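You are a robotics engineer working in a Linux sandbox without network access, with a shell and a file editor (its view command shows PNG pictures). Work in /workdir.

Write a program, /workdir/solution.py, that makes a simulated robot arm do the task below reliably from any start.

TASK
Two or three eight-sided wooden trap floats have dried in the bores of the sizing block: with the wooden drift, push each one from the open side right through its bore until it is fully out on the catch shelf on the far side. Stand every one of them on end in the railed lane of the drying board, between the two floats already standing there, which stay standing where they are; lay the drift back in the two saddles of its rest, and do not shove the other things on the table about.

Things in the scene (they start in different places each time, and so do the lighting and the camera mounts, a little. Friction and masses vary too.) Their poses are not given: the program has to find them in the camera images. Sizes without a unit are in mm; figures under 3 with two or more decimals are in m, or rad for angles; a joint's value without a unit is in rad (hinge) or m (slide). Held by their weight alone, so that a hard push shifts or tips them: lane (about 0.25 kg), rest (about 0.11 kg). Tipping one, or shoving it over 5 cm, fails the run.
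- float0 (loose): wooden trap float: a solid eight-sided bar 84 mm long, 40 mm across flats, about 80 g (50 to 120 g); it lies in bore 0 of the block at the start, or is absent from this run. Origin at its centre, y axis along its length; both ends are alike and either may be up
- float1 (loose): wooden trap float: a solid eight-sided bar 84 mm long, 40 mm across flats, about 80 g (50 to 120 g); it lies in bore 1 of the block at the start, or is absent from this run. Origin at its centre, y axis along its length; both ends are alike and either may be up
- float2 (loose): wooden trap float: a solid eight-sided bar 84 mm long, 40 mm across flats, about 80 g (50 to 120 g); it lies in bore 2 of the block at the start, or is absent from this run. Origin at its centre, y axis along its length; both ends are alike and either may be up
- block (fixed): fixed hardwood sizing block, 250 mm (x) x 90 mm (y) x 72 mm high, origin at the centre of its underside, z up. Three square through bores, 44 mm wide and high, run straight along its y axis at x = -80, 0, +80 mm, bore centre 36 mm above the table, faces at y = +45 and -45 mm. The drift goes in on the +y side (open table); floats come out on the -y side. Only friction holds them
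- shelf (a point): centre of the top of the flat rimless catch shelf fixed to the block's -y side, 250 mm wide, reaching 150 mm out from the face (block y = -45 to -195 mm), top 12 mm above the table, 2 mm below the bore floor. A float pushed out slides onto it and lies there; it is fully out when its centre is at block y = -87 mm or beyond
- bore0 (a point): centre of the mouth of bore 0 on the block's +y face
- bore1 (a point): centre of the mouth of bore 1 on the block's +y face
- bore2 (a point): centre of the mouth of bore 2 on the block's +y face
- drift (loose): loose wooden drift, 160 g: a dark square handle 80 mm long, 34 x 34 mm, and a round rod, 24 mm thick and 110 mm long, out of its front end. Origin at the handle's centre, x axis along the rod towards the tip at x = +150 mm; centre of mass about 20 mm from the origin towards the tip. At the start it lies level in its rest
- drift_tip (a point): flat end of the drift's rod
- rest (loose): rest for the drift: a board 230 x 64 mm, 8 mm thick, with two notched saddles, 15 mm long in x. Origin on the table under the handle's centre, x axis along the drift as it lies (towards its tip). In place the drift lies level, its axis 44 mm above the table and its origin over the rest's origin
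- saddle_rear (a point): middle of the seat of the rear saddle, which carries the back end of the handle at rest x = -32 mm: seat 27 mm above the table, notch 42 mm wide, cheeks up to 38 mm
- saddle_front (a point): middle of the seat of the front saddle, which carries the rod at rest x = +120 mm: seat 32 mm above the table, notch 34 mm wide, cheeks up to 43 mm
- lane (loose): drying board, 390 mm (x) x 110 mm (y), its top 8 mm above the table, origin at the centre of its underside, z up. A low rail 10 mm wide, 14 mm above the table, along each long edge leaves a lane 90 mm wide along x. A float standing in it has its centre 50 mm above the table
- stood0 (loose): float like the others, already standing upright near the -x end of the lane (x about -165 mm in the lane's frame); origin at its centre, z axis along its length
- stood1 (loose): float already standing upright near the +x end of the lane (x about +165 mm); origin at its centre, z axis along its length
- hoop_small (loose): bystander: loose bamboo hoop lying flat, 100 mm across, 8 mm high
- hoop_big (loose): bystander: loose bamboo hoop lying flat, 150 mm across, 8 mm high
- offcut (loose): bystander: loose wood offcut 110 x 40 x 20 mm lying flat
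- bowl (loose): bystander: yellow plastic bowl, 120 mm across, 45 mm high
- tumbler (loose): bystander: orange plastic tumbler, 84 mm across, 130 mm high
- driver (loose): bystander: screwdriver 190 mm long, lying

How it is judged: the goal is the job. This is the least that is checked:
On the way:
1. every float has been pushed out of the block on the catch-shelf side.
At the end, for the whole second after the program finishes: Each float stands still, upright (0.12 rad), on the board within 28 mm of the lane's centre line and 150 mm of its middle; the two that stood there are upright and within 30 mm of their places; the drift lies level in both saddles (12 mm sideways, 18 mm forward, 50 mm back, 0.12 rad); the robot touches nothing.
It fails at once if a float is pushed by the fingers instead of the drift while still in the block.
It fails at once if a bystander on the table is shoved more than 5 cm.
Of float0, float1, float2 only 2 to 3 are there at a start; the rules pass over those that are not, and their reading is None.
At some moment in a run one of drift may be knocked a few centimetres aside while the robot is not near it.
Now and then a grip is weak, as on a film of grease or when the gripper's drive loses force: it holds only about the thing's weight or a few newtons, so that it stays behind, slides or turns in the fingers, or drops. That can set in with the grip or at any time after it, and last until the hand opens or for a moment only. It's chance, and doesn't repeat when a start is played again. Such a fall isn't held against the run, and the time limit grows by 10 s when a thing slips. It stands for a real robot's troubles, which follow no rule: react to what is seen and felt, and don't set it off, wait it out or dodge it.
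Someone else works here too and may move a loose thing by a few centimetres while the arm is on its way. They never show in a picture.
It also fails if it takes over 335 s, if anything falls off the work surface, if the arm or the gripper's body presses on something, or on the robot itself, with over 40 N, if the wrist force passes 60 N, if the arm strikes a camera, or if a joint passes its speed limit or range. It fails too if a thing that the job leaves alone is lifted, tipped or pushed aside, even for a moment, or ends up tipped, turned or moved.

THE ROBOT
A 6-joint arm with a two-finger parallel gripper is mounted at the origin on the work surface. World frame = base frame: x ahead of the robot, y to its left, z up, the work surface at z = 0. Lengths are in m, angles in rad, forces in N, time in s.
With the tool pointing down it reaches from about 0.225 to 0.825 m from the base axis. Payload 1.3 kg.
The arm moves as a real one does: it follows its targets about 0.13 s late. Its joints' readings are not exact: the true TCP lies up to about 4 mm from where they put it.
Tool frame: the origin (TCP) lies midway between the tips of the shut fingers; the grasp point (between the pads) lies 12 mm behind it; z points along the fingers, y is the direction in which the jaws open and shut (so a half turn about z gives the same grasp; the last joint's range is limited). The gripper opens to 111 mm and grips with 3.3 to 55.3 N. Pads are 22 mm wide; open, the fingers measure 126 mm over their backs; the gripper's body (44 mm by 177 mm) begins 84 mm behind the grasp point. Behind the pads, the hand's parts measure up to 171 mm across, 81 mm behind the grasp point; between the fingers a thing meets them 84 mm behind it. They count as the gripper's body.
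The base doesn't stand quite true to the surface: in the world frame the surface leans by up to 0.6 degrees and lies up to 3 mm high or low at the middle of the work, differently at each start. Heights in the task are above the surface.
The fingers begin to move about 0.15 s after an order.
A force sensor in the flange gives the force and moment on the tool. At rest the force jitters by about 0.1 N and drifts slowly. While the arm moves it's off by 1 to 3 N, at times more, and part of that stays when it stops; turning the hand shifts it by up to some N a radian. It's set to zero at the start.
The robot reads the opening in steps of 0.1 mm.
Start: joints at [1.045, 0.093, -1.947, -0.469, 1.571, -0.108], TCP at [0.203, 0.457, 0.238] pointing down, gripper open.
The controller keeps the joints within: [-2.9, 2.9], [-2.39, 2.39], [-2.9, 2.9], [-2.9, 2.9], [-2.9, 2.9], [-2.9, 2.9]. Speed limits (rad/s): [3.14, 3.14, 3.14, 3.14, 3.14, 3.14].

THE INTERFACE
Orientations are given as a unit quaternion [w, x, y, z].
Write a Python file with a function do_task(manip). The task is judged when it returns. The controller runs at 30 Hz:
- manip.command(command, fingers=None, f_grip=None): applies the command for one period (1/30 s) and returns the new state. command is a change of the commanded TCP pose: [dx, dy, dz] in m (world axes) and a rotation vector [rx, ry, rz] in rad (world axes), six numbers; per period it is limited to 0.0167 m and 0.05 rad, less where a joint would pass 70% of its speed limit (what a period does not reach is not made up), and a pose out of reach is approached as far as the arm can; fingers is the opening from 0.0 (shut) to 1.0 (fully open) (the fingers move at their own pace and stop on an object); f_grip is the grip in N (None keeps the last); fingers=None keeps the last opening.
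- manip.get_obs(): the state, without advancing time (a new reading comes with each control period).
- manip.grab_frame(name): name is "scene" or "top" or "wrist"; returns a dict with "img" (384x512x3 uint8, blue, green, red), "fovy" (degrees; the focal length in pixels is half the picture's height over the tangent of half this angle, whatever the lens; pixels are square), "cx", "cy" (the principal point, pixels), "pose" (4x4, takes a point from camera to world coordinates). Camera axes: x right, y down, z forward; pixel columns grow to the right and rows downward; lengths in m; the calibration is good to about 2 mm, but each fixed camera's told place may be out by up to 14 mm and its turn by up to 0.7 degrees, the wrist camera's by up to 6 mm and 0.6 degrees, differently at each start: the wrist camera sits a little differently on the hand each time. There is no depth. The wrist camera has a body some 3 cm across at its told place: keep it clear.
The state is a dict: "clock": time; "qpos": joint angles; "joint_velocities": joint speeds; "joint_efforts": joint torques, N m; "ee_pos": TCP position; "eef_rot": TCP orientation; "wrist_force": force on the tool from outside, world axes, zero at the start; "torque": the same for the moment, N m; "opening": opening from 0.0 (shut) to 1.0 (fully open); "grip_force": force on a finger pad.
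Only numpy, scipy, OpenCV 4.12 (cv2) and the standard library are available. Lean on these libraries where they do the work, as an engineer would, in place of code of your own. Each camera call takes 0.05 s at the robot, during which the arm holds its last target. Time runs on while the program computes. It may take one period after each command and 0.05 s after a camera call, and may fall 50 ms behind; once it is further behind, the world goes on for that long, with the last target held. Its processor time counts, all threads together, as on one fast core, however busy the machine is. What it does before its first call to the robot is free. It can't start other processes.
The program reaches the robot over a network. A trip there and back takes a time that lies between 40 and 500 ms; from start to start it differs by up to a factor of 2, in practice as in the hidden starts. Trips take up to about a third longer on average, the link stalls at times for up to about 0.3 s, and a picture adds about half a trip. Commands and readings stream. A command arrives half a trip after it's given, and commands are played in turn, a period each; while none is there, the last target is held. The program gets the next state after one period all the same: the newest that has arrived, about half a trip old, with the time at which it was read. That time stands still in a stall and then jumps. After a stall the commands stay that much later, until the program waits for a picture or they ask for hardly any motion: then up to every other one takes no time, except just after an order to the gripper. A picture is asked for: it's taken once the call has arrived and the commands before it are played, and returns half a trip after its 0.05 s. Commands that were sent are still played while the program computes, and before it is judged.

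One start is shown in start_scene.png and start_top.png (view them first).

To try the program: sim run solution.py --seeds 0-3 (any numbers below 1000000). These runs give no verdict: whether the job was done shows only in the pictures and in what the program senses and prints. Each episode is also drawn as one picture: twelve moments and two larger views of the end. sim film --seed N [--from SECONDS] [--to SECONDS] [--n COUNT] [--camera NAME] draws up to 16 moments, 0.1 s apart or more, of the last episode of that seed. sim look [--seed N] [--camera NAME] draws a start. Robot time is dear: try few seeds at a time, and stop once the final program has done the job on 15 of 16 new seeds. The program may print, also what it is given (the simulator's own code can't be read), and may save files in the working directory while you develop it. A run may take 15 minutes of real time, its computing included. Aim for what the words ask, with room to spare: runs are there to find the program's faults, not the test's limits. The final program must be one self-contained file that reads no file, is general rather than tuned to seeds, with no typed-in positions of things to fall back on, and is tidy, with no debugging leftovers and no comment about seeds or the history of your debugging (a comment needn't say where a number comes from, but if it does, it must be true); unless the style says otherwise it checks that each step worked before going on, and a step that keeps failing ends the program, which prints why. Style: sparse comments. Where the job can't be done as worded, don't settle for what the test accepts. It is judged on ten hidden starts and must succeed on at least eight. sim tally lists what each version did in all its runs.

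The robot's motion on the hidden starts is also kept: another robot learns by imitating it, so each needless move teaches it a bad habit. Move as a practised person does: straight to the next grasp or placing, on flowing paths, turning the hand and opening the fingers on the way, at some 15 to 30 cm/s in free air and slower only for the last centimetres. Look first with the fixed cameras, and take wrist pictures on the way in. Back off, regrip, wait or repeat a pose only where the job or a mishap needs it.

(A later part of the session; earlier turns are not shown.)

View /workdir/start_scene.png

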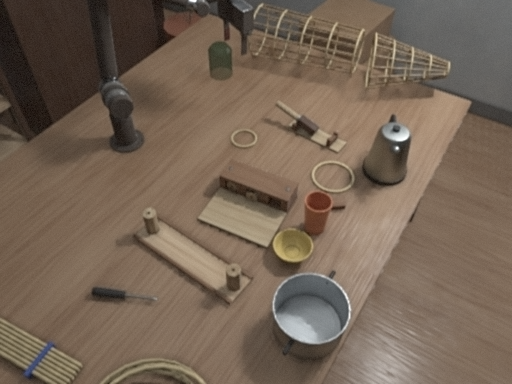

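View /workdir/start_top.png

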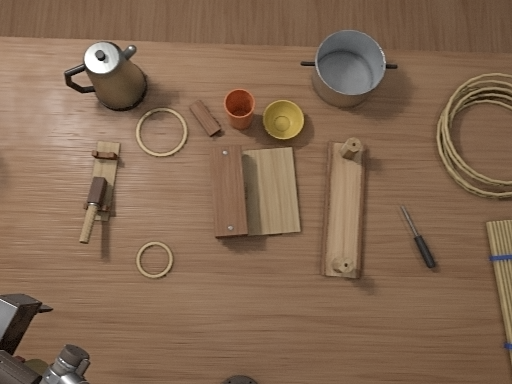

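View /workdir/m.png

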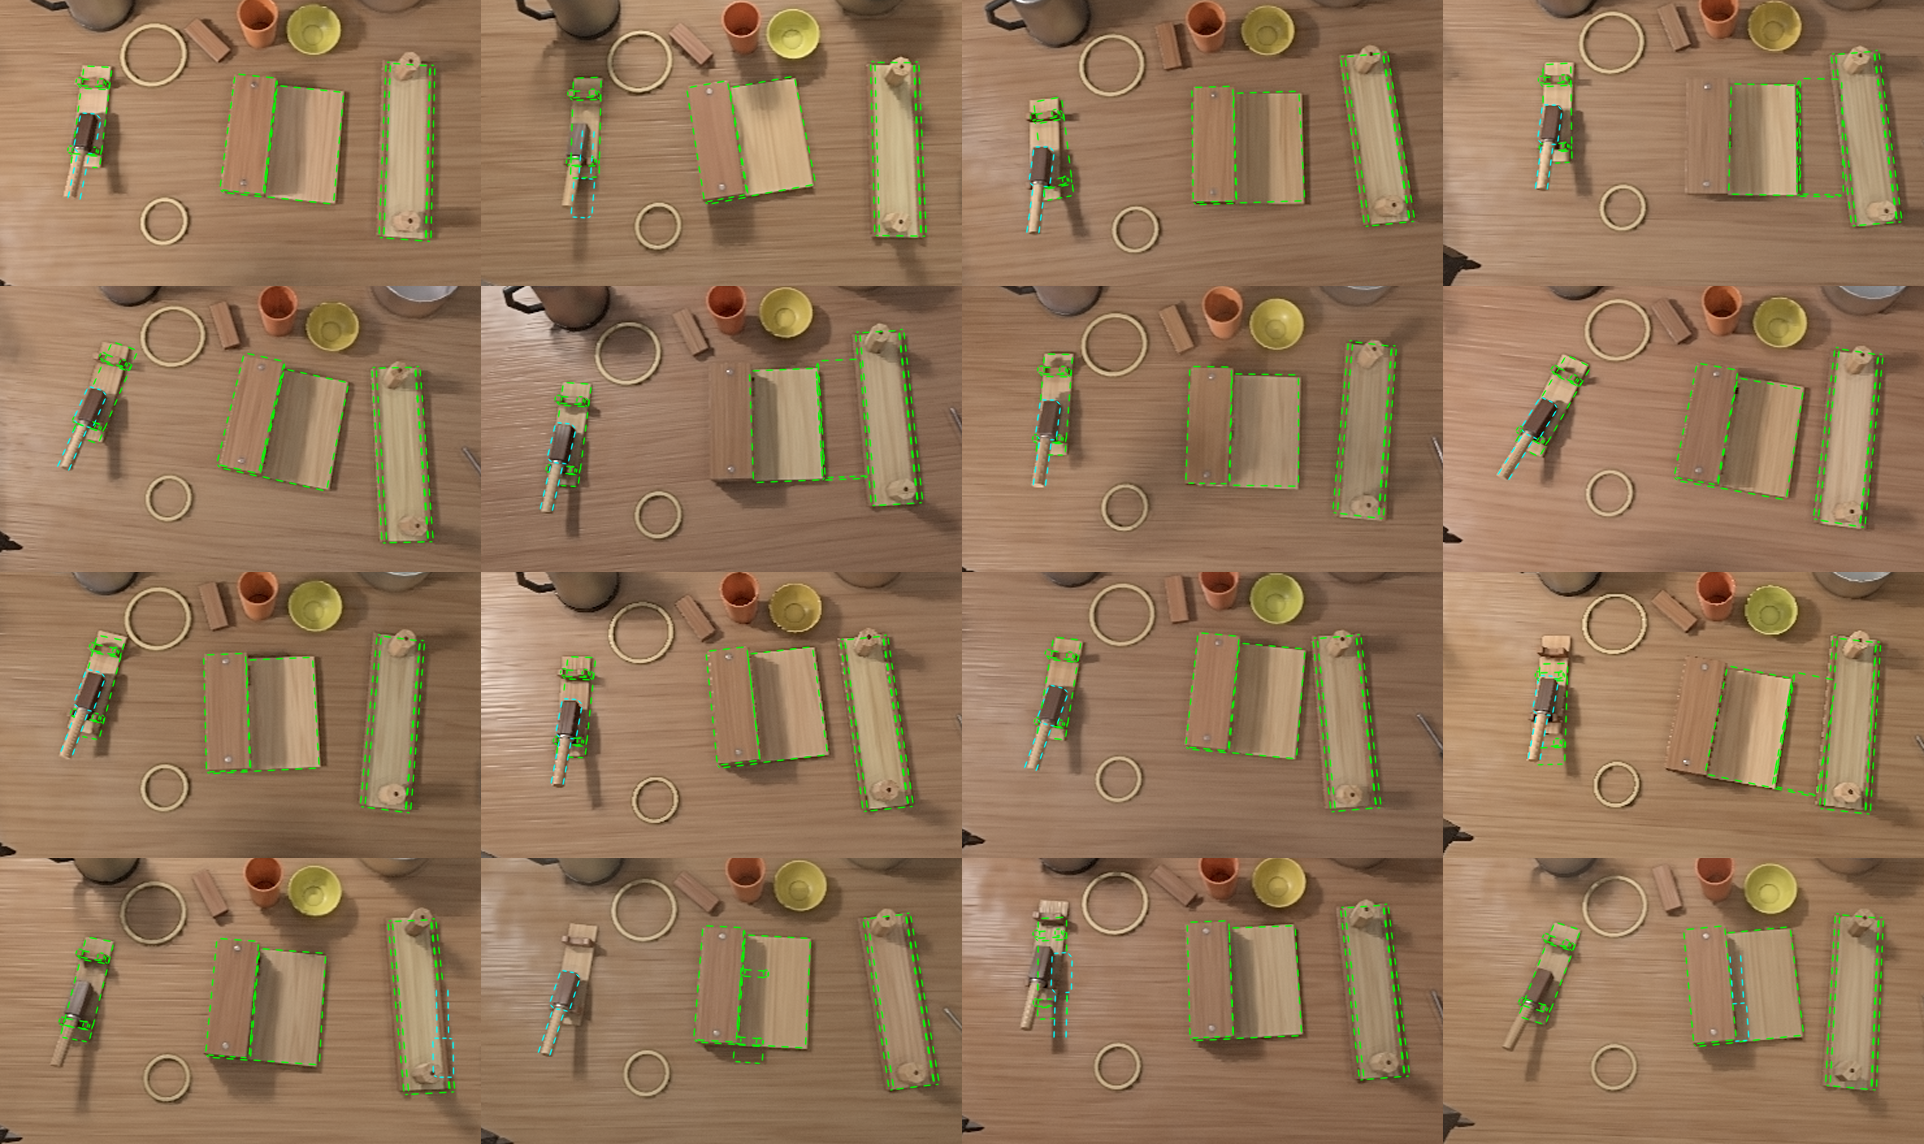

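```bash
cd /workdir; python3 - <<'E'
import re
def sub(f,a,b):
    s=open(f).read(); assert a in s,(f,a); open(f,'w').write(s.replace(a,b))
A,B,C='src/a_geom.py','src/b_vision.py','src/c_search.py'
sub(A,"""        self.outline_only = np.zeros(0, bool)
""","""        self.outline_only = np.zeros(0, bool)
        self.tones = np.zeros((0, 4))       # points that look paler (+) or darker (-) than the table
""")
sub(A,"""    def _edge(""","""    def tone(self, points, weight):
        self.tones = np.r_[self.tones, np.c_[points * MM, np.full(len(points), weight / len(points))]]
        return self

    def _edge(""")
sub(A,"""side * Y)
    return shape
""","""side * Y)
    return shape.tone(box((-90, 0, 90), (-100, -170), [12]), .5).tone(box((-80, 0, 80), (-25, 25), [72]), -.5)
""")
sub(A,"""(0, 14)), underside=False)
    return shape
""","""(0, 14)), underside=False)
    return shape.tone(box((-175, -100, 0, 100, 175), (-30, 30), [8]), .5)
""")
sub(A,"""(seat, seat + 11)), underside=False)
    return shape
""","""(seat, seat + 11)), underside=False)
        shape.tone(box([x], (-26, 26), [seat + 11]), -.2)
    return shape.tone(box((-56, 0, 45, 90, 140, 157), (-24, 24), [8]), .6)
""")
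sub(A,"""    return shape.solid(bar(12, 12, 0, (46, 150)), outline_only=True)""","""    shape.solid(bar(12, 12, 0, (46, 150)), outline_only=True)
    return shape.tone(box((-30, -10, 10, 30), (-7, 7), [17]), -.5).tone(box((58, 80, 100, 120, 140), [0], [12]), .5)""")
sub(A,"""side * X)
    return shape
""","""side * X)
    return shape.tone(box((-30, 0, 30), (-5, 5), [20]), .5)
""")
sub(B,"""        self.size = ""","""        wood = np.clip(frame["img"] @ np.float32([-.6, 1, 0]) + 10, 1, 255)
        table = cv2.medianBlur(wood[::4, ::4].astype(np.uint8), 45).astype(np.float32)
        self.pale = np.tanh(4 * np.log(cv2.blur(wood, (3, 3)) / cv2.resize(table, wood.shape[::-1])))
        self.size = """)
sub(B,"""    def sample(self, pixels):
        flat = pixels.reshape(len(pixels), -1, 2).astype(np.float32)
        colours = cv2.remap(self.colour, flat, None, cv2.INTER_LINEAR, borderMode=cv2.BORDER_REPLICATE)
        return colours.reshape(*pixels.shape[:-1], 3)
""","""
def sample(image, pixels):
    flat = pixels.reshape(len(pixels), -1, 2).astype(np.float32)
    values = cv2.remap(image, flat, None, cv2.INTER_LINEAR, borderMode=cv2.BORDER_REPLICATE)
    return values.reshape(pixels.shape[:-1] + image.shape[2:])
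""")
sub(B,"picture.sample(","sample(picture.colour, ")
sub(B,"""    def edge_pieces(""","""    def visible(self, points, picture, finger_margin=2.5 * MM):
        camera = self.pose(picture.camera, picture.tcp)
        ahead = apply(inv(camera), points)
        bodies = [(shape, self.pose(name, picture.tcp), -.4 * MM) for name, shape in self.shape.items()]
        keep = picture.inside(picture.project(ahead)) & (ahead[:, 2] > .04)
        keep[keep] = ~hidden(camera[:3, 3], points[keep], bodies + self.robot_parts(picture, finger_margin))
        return keep

    def read(self, points, picture, image):
        return sample(image, picture.project(apply(inv(self.pose(picture.camera, picture.tcp)), points)))

    def tone(self, name, pictures):
        \"\"\"How well a thing is pale and dark where it should be (-1 to 1).\"\"\"
        tones, total = self.shape[name].tones, 0
        for picture in pictures:
            points = apply(self.pose(name, picture.tcp), tones[:, :3])
            total += (self.read(points, picture, picture.pale) * self.visible(points, picture)) @ tones[:, 3]
        return total / len(pictures)

    def edge_pieces(""")
s=open(B).read(); i=s.index("        keep = picture.inside(picture.project(points))"); j=s.index("        points, spans = points[keep]")
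open(B,'w').write(s[:i]+"""        keep = self.visible(apply(camera, points), picture, (-.4 if name == "hand" else 2.5) * MM)\n"""+s[j:])
E
cat > src/c_search.py <<'E'


class Overhead:
    """Edge strength by direction, and paleness, over a patch of table at any height, for finding things anywhere."""

    DIRECTIONS = 12
    LEVEL = .015

    def __init__(self, world, pictures, centre, half_size, cell, before=None, taken=()):
        self.world, self.pictures, self.before, self.cell = world, pictures, before, cell
        self.axes = [c + np.arange(-h, h, cell) for c, h in zip(centre, half_size)]
        self.grid = np.dstack(np.meshgrid(*self.axes, 0.))
        self.free = np.ones(self.grid.shape[:2], np.uint8)
        self.cache = {}
        for name in taken:
            self.exclude(name)

    def exclude(self, name):
        corners = apply(self.world.relative(name, "table"), self.world.shape[name].edges[:, :2].reshape(-1, 3))
        cells = ((corners - self.grid[0, 0])[:, :2] / self.cell).astype(np.int32)
        cv2.fillConvexPoly(self.free, cv2.convexHull(cells), 0)

    def maps(self, picture, height):
        camera = self.world.pose(picture.camera, picture.tcp)
        plane = self.world.pose("table") @ at(z=height)
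        coarse = np.dstack(np.meshgrid(*[a[0] + (np.arange(0, len(a), 4) + 1.5) * self.cell for a in self.axes], 0.))
        pixels = picture.project(apply(inv(camera) @ plane, coarse))
        blocked = hidden(camera[:3, 3], apply(plane, coarse).reshape(-1, 3), self.world.robot_parts(picture))
        seen = picture.inside(pixels) & ~blocked.reshape(coarse.shape[:2])
        pixels, seen = (cv2.resize(a.astype(np.float32), None, fx=4, fy=4)[:len(self.grid), :self.grid.shape[1]]
                        for a in (pixels, seen))
        dx, dy = (cv2.Sobel(sample(picture.colour, pixels), -1, i, 1 - i, scale=.25) for i in (1, 0))
        xx, xy, yy = (cv2.blur(cv2.transform(a * b, np.ones((1, 3))), (2, 2)) for a, b in ((dx, dx), (dx, dy), (dy, dy)))
        maps = []
        for angle in np.arange(self.DIRECTIONS) * np.pi / self.DIRECTIONS:
            c, s = float(np.cos(angle)), float(np.sin(angle))
            across = s * s * xx - 2 * s * c * xy + c * c * yy
            energy = np.maximum(5 * across - 4 * (xx + yy), 0)
            maps.append(cv2.dilate(energy / (energy + FAINT_EDGE ** 2), np.ones((2, 2), np.uint8), anchor=(0, 0)))
        return np.array(maps + [sample(picture.pale, pixels)]) * seen

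    def layer(self, height):
        level = round(height / self.LEVEL)
        if level not in self.cache:
            total = 0
            for picture in self.pictures:
                maps = self.maps(picture, level * self.LEVEL)
                if self.before:
                    maps[:-1] -= .7 * np.minimum(maps, self.maps(self.before[picture.camera], level * self.LEVEL))[:-1]
                maps[:-1] -= .5 * cv2.blur(maps[:-1].mean(0), (7, 7))
                total = total + maps / len(self.pictures)
            self.cache[level] = total
        return self.cache[level]

    def search(self, shape, postures, yaws, count, piece):
        """The likeliest poses of a shape on the table, best first."""
        found = []
        for posture in postures:
            edges = apply(posture, facing_edges(shape, apply(inv(posture), 3 * Z))[:, :2])
            length = np.linalg.norm(np.diff(edges, axis=1)[:, 0, :2], axis=1)
            points, spans = cut(edges, np.where(length > .012, np.ceil(length / piece), 0).astype(int))
            keep = ~hidden(3 * Z, points, [(shape, posture, -.4 * MM)])
            directions = heading(spans[keep].T)
            points = np.r_[points[keep], apply(posture, shape.tones[:, :3])]
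            weights = np.r_[np.full(keep.sum(), 1 / keep.sum()), TONE_WEIGHT * shape.tones[:, 3]]
            layers = [self.layer(z) for z in points[:, 2]]
            pad = int(np.linalg.norm(points[:, :2], axis=1).max() / self.cell) + 2
            free = self.free[pad:-pad, pad:-pad]
            for yaw in yaws:
                shifts = np.rint(points @ turn(yaw * Z).T / self.cell).astype(int)[:, :2] + pad
                bins = np.rint((directions + yaw) / np.pi * self.DIRECTIONS).astype(int) % self.DIRECTIONS
                total = np.zeros(free.shape, np.float32)
                for layer, k, (i, j), weight in zip(layers, [*bins, *[-1] * len(shape.tones)], shifts, weights):
                    cv2.scaleAdd(layer[k, j:j + free.shape[0], i:i + free.shape[1]], weight, total, total)
                for _ in range(2):
                    _, score, _, (i, j) = cv2.minMaxLoc(total, free)
                    found.append((score, self.axes[0][i + pad], self.axes[1][j + pad], yaw, posture))
                    total[max(j - 4, 0):j + 5, max(i - 4, 0):i + 5] = 0
        best = []
        for score, x, y, yaw, posture in sorted(found, key=lambda f: -f[0]):
            T = at(x, y, yaw=yaw) @ posture
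            if all(np.linalg.norm(T[:3, 3] - U[:3, 3]) > .02 or T[:3, 0] @ U[:3, 0] < .97 for _, U in best):
                best.append((score, T))
            if len(best) == count:
                break
        return best
E
sed -i 's/^EDGE_NOISE = 1.0/EDGE_NOISE = 1.0\nTONE_WEIGHT = .4/' src/b_vision.py
cat > t1.py <<'E'
from dbg import *
exec(build())
out=[];out2=[];Ws={}
for s in range(16):
    d=load(s); t0=time.process_time(); P=[Picture(n,d[n],d['obs']) for n in('top','scene')]
    w=World(P)
    ov=Overhead(w,P[:1],(.52,.03),(.42,.68),.005)
    print('seed',s)
    for n,sh,post,yaws,piece,sg in [('lane',LANE,[at()],np.arange(0,180,3),.05,spread((20,20,0),(0,0,3))),('block',BLOCK,[at()],np.arange(0,360,4),.045,spread((20,20,0),(0,0,3))),('drift',DRIFT,[at(z=.04,pitch=-.15)],np.arange(0,360,6),.025,spread((10,10,8),(2,8,5))),('rest',REST,[at()],np.arange(0,360,5),.035,spread((6,6,0),(0,0,3)))]:
        t=time.process_time()
        if n=='drift': ov=Overhead(w,P,(.52,.03),(.42,.68),.005,taken=['lane','block'])
        c=ov.search(sh,post,yaws*DEG,4,piece); t1=time.process_time()
        sv=w.save(); res=[]
        for sc,T in c:
            w.restore(sv); w.put(n,'table',T,sg,sh); q=w.fit(n,P); res.append((q+TONE_WEIGHT*w.tone(n,P),q,sc,w.local[n],w.save()))
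        w.restore(max(res,key=lambda r:r[0])[-1]); ov.exclude(n) if n=='lane' else 0
        print(' ',n,'%.2f %.2f'%(t1-t,time.process_time()-t1),' | '.join('%.2f %.2f %.2f (%.3f %.3f %.0f)'%(sc,q,m,T[0,3],T[1,3],heading(T[:3,0])/DEG) for m,q,sc,T,_ in res))
    T=w.local['drift']; print('   drift z',T[2,3],'pitch',np.degrees(np.arcsin(T[2,0])),w.relative('drift','rest')[:3,3])
    Ws[s]=w.save()
    out.append(draw(w,P[0],d['top']['img'],z=1.3,crop=(100,320,40,410)))
    out2.append(draw(w,P[1],d['scene']['img'],z=1.7,crop=(80,310,110,390)))
cv2.imwrite('m.png',grid(out,4));cv2.imwrite('m2.png',grid(out2,4))
E
export OMP_NUM_THREADS=1 OPENBLAS_NUM_THREADS=1; python3 t1.py
```

View /workdir/m2.png

```text
seed 0
  lane 0.07 0.15 0.91 0.46 0.59 (0.518 -0.298 174) | 0.81 0.47 0.61 (0.514 -0.296 174) | 0.79 0.47 0.61 (0.522 -0.299 -6) | 0.77 0.46 0.60 (0.525 -0.297 174)
  block 0.07 0.14 0.77 0.55 0.60 (0.553 0.035 -7) | 0.73 0.35 0.35 (0.521 -0.200 172) | 0.69 0.29 0.43 (0.540 -0.053 -7) | 0.66 0.35 0.36 (0.525 -0.196 174)
  drift 0.18 0.08 0.95 0.58 0.85 (0.571 0.388 173) | 0.71 0.46 0.68 (0.571 0.380 161) | 0.69 0.38 0.62 (0.571 0.389 1) | 0.67 0.57 0.82 (0.562 0.391 173)
  rest 0.11 0.09 0.51 0.54 0.63 (0.568 0.388 -4) | 0.50 0.33 0.39 (0.567 0.358 6) | 0.48 0.45 0.56 (0.659 0.380 176) | 0.42 0.26 0.42 (0.412 -0.477 86)
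   drift z 0.03620442946952772 pitch 10.729340318658956 [ 0.0055 -0.0014  0.0362]
seed 1
  lane 0.06 0.16 0.96 0.52 0.69 (0.514 -0.306 177) | 0.92 0.53 0.69 (0.514 -0.306 -3) | 0.80 0.52 0.69 (0.511 -0.305 177) | 0.79 0.51 0.67 (0.498 -0.303 -3)
  block 0.08 0.15 0.79 0.63 0.75 (0.540 0.086 6) | 0.72 0.35 0.44 (0.567 -0.148 -173) | 0.67 0.35 0.44 (0.570 -0.147 -173) | 0.59 0.25 0.41 (0.373 -0.002 97)
  drift 0.18 0.09 0.88 0.56 0.88 (0.551 0.386 175) | 0.74 0.43 0.74 (0.543 0.381 171) | 0.68 0.58 0.89 (0.550 0.392 179) | 0.67 0.22 0.45 (0.804 0.003 -84)
  rest 0.11 0.09 0.42 0.41 0.49 (0.646 0.384 178) | 0.42 0.58 0.62 (0.540 0.388 -2) | 0.41 0.31 0.35 (0.465 0.396 -4) | 0.38 0.29 0.28 (0.564 0.391 176)
   drift z 0.036308811627111026 pitch 20.13129561681086 [0.0095 0.0013 0.0363]
seed 2
  lane 0.07 0.17 0.95 0.51 0.66 (0.531 -0.320 0) | 0.90 0.51 0.66 (0.530 -0.320 180) | 0.88 0.51 0.66 (0.527 -0.321 -0) | 0.80 0.51 0.66 (0.521 -0.320 180)
  block 0.08 0.14 0.74 0.64 0.66 (0.538 0.036 -6) | 0.63 0.33 0.35 (0.518 -0.202 174) | 0.61 0.22 0.26 (0.461 -0.196 -2) | 0.59 0.32 0.33 (0.513 -0.200 174)
  drift 0.17 0.07 0.89 0.64 0.86 (0.530 0.412 176) | 0.74 0.30 0.58 (0.520 0.381 152) | 0.66 0.34 0.56 (0.523 0.377 1) | 0.64 0.63 0.85 (0.527 0.405 176)
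  rest 0.10 0.10 0.56 0.56 0.68 (0.527 0.409 -0) | 0.55 0.35 0.49 (0.530 0.379 10) | 0.51 0.46 0.58 (0.619 0.411 179) | 0.42 0.23 0.24 (0.445 0.395 6)
   drift z 0.037752540234394956 pitch 12.363566701437088 [ 0.0045 -0.0007  0.0378]
seed 3
  lane 0.07 0.15 0.94 0.48 0.61 (0.538 -0.323 7) | 0.81 0.50 0.62 (0.529 -0.327 6) | 0.62 0.47 0.60 (0.539 -0.326 -174) | 0.59 0.43 0.53 (0.524 -0.327 -174)
  block 0.08 0.15 0.74 0.32 0.33 (0.525 -0.212 -178) | 0.69 0.57 0.64 (0.518 0.028 1) | 0.66 0.22 0.22 (0.508 -0.206 1) | 0.59 0.29 0.30 (0.532 -0.213 -178)
  drift 0.17 0.07 0.86 0.63 0.82 (0.537 0.367 180) | 0.71 0.29 0.55 (0.541 0.345 163) | 0.68 0.64 0.82 (0.529 0.371 -179) | 0.68 0.40 0.68 (0.536 0.342 -2)
  rest 0.10 0.09 0.51 0.55 0.65 (0.518 0.372 2) | 0.47 0.49 0.57 (0.607 0.374 -178) | 0.45 0.35 0.44 (0.522 0.342 11) | 0.43 0.29 0.37 (0.525 0.328 15)
   drift z 0.0379229481081943 pitch 12.70897684197258 [ 0.0117 -0.0013  0.0379]
seed 4
  lane 0.06 0.16 0.94 0.42 0.55 (0.497 -0.280 6) | 0.80 0.41 0.54 (0.493 -0.290 6) | 0.78 0.43 0.57 (0.503 -0.284 6) | 0.67 0.37 0.52 (0.500 -0.279 -174)
  block 0.07 0.14 0.78 0.22 0.29 (0.540 -0.041 -3) | 0.74 0.38 0.36 (0.524 -0.190 173) | 0.72 0.53 0.56 (0.555 0.046 -6) | 0.60 0.25 0.27 (0.541 -0.050 173)
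  drift 0.16 0.07 0.87 0.64 0.84 (0.547 0.396 170) | 0.79 0.27 0.38 (0.547 0.362 152) | 0.70 0.26 0.45 (0.528 0.368 152) | 0.66 0.65 0.84 (0.542 0.387 170)
  rest 0.09 0.10 0.52 0.48 0.56 (0.539 0.390 -8) | 0.51 0.42 0.47 (0.540 0.376 -4) | 0.44 0.45 0.51 (0.630 0.373 172) | 0.39 0.33 0.40 (0.544 0.342 7)
   drift z 0.03847573931470239 pitch 14.114939274052885 [ 0.0033 -0.0012  0.0385]
seed 5
  lane 0.07 0.14 0.96 0.46 0.62 (0.527 -0.298 -2) | 0.93 0.47 0.63 (0.527 -0.299 178) | 0.80 0.46 0.62 (0.531 -0.299 178) | 0.79 0.46 0.62 (0.524 -0.299 -2)
  block 0.06 0.13 0.80 0.38 0.41 (0.526 -0.198 175) | 0.80 0.56 0.68 (0.546 0.038 -5) | 0.65 0.57 0.68 (0.544 0.038 -5) | 0.63 0.27 0.30 (0.516 -0.202 172)
  drift 0.15 0.07 0.93 0.59 0.91 (0.536 0.404 169) | 0.79 0.57 0.90 (0.527 0.405 169) | 0.76 0.26 0.53 (0.521 0.375 148) | 0.72 0.48 0.81 (0.527 0.395 162)
  rest 0.09 0.08 0.50 0.40 0.47 (0.511 0.387 -3) | 0.46 0.50 0.56 (0.513 0.405 -10) | 0.43 0.32 0.38 (0.603 0.384 173) | 0.40 0.28 0.38 (0.745 0.354 164)
   drift z 0.034737056090538856 pitch 9.285632950857147 [ 0.0207 -0.0005  0.0347]
seed 6
  lane 0.05 0.14 0.85 0.53 0.65 (0.544 -0.313 175) | 0.78 0.53 0.64 (0.545 -0.312 -5) | 0.75 0.53 0.64 (0.547 -0.312 175) | 0.68 0.53 0.64 (0.551 -0.312 175)
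  block 0.06 0.13 0.86 0.64 0.77 (0.540 0.032 -1) | 0.84 0.42 0.49 (0.535 -0.207 178) | 0.70 0.42 0.50 (0.532 -0.207 178) | 0.56 0.41 0.49 (0.537 -0.208 179)
  drift 0.14 0.07 0.93 0.59 0.87 (0.549 0.378 178) | 0.70 0.36 0.57 (0.549 0.377 -24) | 0.65 0.49 0.74 (0.548 0.377 1) | 0.65 0.60 0.88 (0.548 0.372 179)
  rest 0.09 0.08 0.55 0.53 0.59 (0.544 0.372 0) | 0.49 0.34 0.38 (0.547 0.347 8) | 0.48 0.44 0.52 (0.638 0.372 -180) | 0.41 0.33 0.35 (0.584 0.371 0)
   drift z 0.03608042723460985 pitch 15.307882864040698 [ 0.0055 -0.0016  0.0361]
seed 7
  lane 0.06 0.15 0.93 0.48 0.62 (0.550 -0.289 -2) | 0.89 0.44 0.59 (0.541 -0.284 178) | 0.86 0.45 0.60 (0.539 -0.284 -2) | 0.82 0.48 0.63 (0.539 -0.285 178)
  block 0.07 0.14 0.71 0.29 0.49 (0.518 -0.048 -1) | 0.70 0.50 0.60 (0.530 0.022 -4) | 0.65 0.37 0.33 (0.515 -0.215 177) | 0.64 0.50 0.60 (0.533 0.021 -4)
  drift 0.16 0.07 0.93 0.56 0.85 (0.510 0.384 160) | 0.84 0.61 0.84 (0.506 0.376 156) | 0.73 0.57 0.83 (0.514 0.379 158) | 0.68 0.49 0.76 (0.516 0.366 159)
  rest 0.10 0.10 0.53 0.23 0.21 (0.592 -0.219 -180) | 0.51 0.22 0.20 (0.569 -0.218 -180) | 0.51 0.26 0.16 (0.473 -0.211 -3) | 0.48 0.23 0.20 (0.504 -0.220 1)
   drift z 0.036337491557847164 pitch 9.589297574150889 [ 0.0837 -0.599   0.0363]
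seed 8
  lane 0.06 0.13 0.93 0.52 0.66 (0.544 -0.294 175) | 0.84 0.50 0.65 (0.521 -0.293 175) | 0.81 0.51 0.66 (0.524 -0.295 -5) | 0.76 0.52 0.67 (0.549 -0.296 -5)
  block 0.07 0.13 0.82 0.62 0.67 (0.549 0.066 3) | 0.72 0.34 0.36 (0.565 -0.171 -176) | 0.68 0.35 0.36 (0.565 -0.174 -177) | 0.67 0.61 0.66 (0.549 0.057 3)
  drift 0.16 0.07 0.99 0.52 0.83 (0.585 0.362 164) | 0.75 0.26 0.45 (0.583 0.317 147) | 0.72 0.53 0.84 (0.577 0.366 164) | 0.71 0.30 0.50 (0.590 0.319 150)
  rest 0.10 0.09 0.44 0.32 0.43 (0.557 0.338 -0) | 0.44 0.27 0.22 (0.504 0.355 -10) | 0.42 0.51 0.53 (0.561 0.374 -13) | 0.41 0.30 0.38 (0.647 0.349 -8)
   drift z 0.032690411884715734 pitch 5.532939517127853 [ 0.0211 -0.0023  0.0327]
seed 9
  lane 0.07 0.14 0.92 0.47 0.59 (0.523 -0.272 4) | 0.88 0.50 0.63 (0.528 -0.273 4) | 0.78 0.49 0.61 (0.516 -0.272 4) | 0.73 0.42 0.54 (0.524 -0.272 -178)
  block 0.06 0.12 0.75 0.58 0.64 (0.566 0.035 4) | 0.66 0.40 0.33 (0.578 -0.201 -177) | 0.66 0.58 0.64 (0.567 0.029 4) | 0.60 0.19 0.24 (0.606 -0.352 -176)
  drift 0.16 0.08 0.87 0.60 0.88 (0.557 0.388 175) | 0.71 0.61 0.88 (0.548 0.389 175) | 0.66 0.27 0.46 (0.533 0.362 158) | 0.63 0.27 0.51 (0.564 0.361 157)
  rest 0.09 0.09 0.51 0.23 0.20 (0.602 -0.211 -179) | 0.49 0.21 0.13 (0.526 -0.213 5) | 0.47 0.21 0.14 (0.556 -0.209 1) | 0.47 0.25 0.15 (0.647 -0.204 -176)
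   drift z 0.03472034443590067 pitch 11.505782713731422 [ 0.0442 -0.5976  0.0347]
seed 10
  lane 0.06 0.15 0.90 0.42 0.53 (0.515 -0.260 5) | 0.79 0.42 0.53 (0.506 -0.262 4) | 0.76 0.44 0.55 (0.520 -0.260 5) | 0.75 0.44 0.54 (0.512 -0.264 -176)
  block 0.07 0.13 0.76 0.64 0.67 (0.568 0.038 -5) | 0.71 0.32 0.30 (0.553 -0.101 -5) | 0.56 0.63 0.66 (0.564 0.038 -5) | 0.54 0.30 0.34 (0.483 -0.023 83)
  drift 0.15 0.07 0.90 0.62 0.88 (0.531 0.387 172) | 0.75 0.28 0.50 (0.530 0.353 151) | 0.70 0.36 0.36 (0.506 -0.186 -1) | 0.69 0.38 0.42 (0.550 -0.189 1)
  rest 0.08 0.10 0.44 0.34 0.40 (0.526 0.357 2) | 0.44 0.48 0.56 (0.525 0.389 -7) | 0.44 0.21 0.15 (0.508 -0.182 0) | 0.44 0.17 0.11 (0.507 -0.189 4)
   drift z 0.0382483344474776 pitch 14.051368976337915 [ 0.0068 -0.004   0.0382]
seed 11
  lane 0.06 0.14 0.87 0.55 0.66 (0.529 -0.301 176) | 0.82 0.55 0.67 (0.531 -0.299 -4) | 0.81 0.55 0.66 (0.527 -0.301 176) | 0.76 0.46 0.57 (0.471 -0.295 176)
  block 0.07 0.14 0.74 0.39 0.39 (0.491 -0.199 174) | 0.71 0.56 0.63 (0.514 0.038 -7) | 0.69 0.31 0.45 (0.502 -0.050 -6) | 0.66 0.39 0.39 (0.483 -0.198 173)
  drift 0.16 0.08 0.87 0.63 0.84 (0.536 0.370 179) | 0.77 0.48 0.66 (0.531 0.365 171) | 0.71 0.33 0.55 (0.545 0.338 162) | 0.65 0.63 0.84 (0.528 0.371 179)
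  rest 0.10 0.11 0.43 0.26 0.26 (0.452 0.360 5) | 0.43 0.32 0.42 (0.523 0.336 12) | 0.43 0.51 0.61 (0.521 0.370 1) | 0.43 0.22 0.27 (0.475 -0.207 -5)
   drift z 0.03871413806924473 pitch 13.047409191117612 [ 0.0104 -0.0033  0.0387]
seed 12
  lane 0.08 0.15 0.89 0.47 0.59 (0.542 -0.335 2) | 0.81 0.43 0.53 (0.527 -0.330 2) | 0.77 0.47 0.60 (0.546 -0.336 2) | 0.76 0.42 0.53 (0.529 -0.333 2)
  block 0.07 0.14 0.79 0.56 0.66 (0.540 0.079 -5) | 0.61 0.55 0.65 (0.537 0.079 -5) | 0.57 0.55 0.66 (0.535 0.079 -5) | 0.56 0.33 0.27 (0.517 -0.159 174)
  drift 0.15 0.07 0.79 0.50 0.74 (0.536 0.410 168) | 0.71 0.47 0.71 (0.533 0.404 163) | 0.67 0.49 0.73 (0.527 0.408 167) | 0.64 0.25 0.47 (0.530 0.385 152)
  rest 0.10 0.10 0.45 0.35 0.39 (0.516 0.391 -3) | 0.38 0.46 0.53 (0.520 0.411 -9) | 0.38 0.19 0.23 (0.428 -0.438 3) | 0.38 0.19 0.23 (0.397 -0.442 3)
   drift z 0.0340053822029791 pitch 10.562486994106921 [0.0164 0.0009 0.034 ]
seed 13
  lane 0.06 0.14 0.85 0.52 0.63 (0.539 -0.324 6) | 0.72 0.48 0.59 (0.530 -0.318 6) | 0.68 0.38 0.48 (0.628 -0.314 6) | 0.67 0.36 0.48 (0.623 -0.078 176)
  block 0.07 0.13 0.91 0.62 0.75 (0.567 0.069 -4) | 0.65 0.35 0.36 (0.553 -0.169 176) | 0.61 0.62 0.75 (0.564 0.069 -4) | 0.60 0.62 0.75 (0.571 0.069 -4)
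  drift 0.15 0.06 0.84 0.54 0.80 (0.560 0.406 169) | 0.71 0.31 0.54 (0.540 0.379 155) | 0.65 0.57 0.83 (0.553 0.409 170) | 0.63 0.29 0.53 (0.567 0.367 149)
  rest 0.08 0.08 0.55 0.36 0.46 (0.551 0.385 -1) | 0.45 0.51 0.60 (0.549 0.406 -8) | 0.41 0.38 0.45 (0.646 0.387 173) | 0.37 0.22 0.24 (0.474 0.399 -2)
   drift z 0.03292725628615508 pitch 12.895514395662648 [0.0041 0.0024 0.0329]
seed 14
  lane 0.06 0.13 0.92 0.44 0.56 (0.548 -0.314 6) | 0.78 0.38 0.49 (0.620 -0.302 6) | 0.73 0.30 0.43 (0.631 -0.089 5) | 0.62 0.30 0.44 (0.633 -0.091 -176)
  block 0.07 0.13 0.89 0.59 0.73 (0.550 0.057 5) | 0.73 0.39 0.36 (0.575 -0.185 -174) | 0.60 0.39 0.36 (0.572 -0.185 -174) | 0.59 0.59 0.73 (0.547 0.057 5)
  drift 0.14 0.08 0.83 0.56 0.82 (0.573 0.419 177) | 0.64 0.31 0.53 (0.560 0.406 154) | 0.61 0.59 0.85 (0.580 0.422 178) | 0.61 0.49 0.74 (0.564 0.422 176)
  rest 0.09 0.09 0.47 0.46 0.54 (0.572 0.424 -2) | 0.46 0.39 0.47 (0.572 0.403 3) | 0.37 0.31 0.34 (0.653 0.414 -179) | 0.36 0.27 0.27 (0.703 -0.235 108)
   drift z 0.03850039311067472 pitch 15.694920346204634 [ 0.0079 -0.0031  0.0385]
seed 15
  lane 0.05 0.13 0.81 0.48 0.56 (0.533 -0.295 176) | 0.77 0.48 0.56 (0.534 -0.293 -4) | 0.70 0.48 0.56 (0.537 -0.298 176) | 0.68 0.48 0.56 (0.532 -0.293 -4)
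  block 0.06 0.12 0.78 0.58 0.70 (0.552 0.023 7) | 0.68 0.41 0.39 (0.582 -0.216 -173) | 0.58 0.58 0.70 (0.549 0.022 7) | 0.58 0.58 0.70 (0.551 0.020 7)
  drift 0.15 0.07 0.92 0.62 0.91 (0.535 0.400 164) | 0.72 0.55 0.78 (0.532 0.393 157) | 0.71 0.56 0.85 (0.526 0.399 162) | 0.63 0.26 0.49 (0.526 0.368 146)
  rest 0.10 0.08 0.45 0.44 0.53 (0.529 0.398 -14) | 0.40 0.36 0.40 (0.614 0.370 167) | 0.40 0.31 0.29 (0.450 0.403 -13) | 0.39 0.39 0.44 (0.521 0.383 -9)
   drift z 0.03585861414572831 pitch 14.166059821296171 [0.0074 0.0013 0.0359]
```

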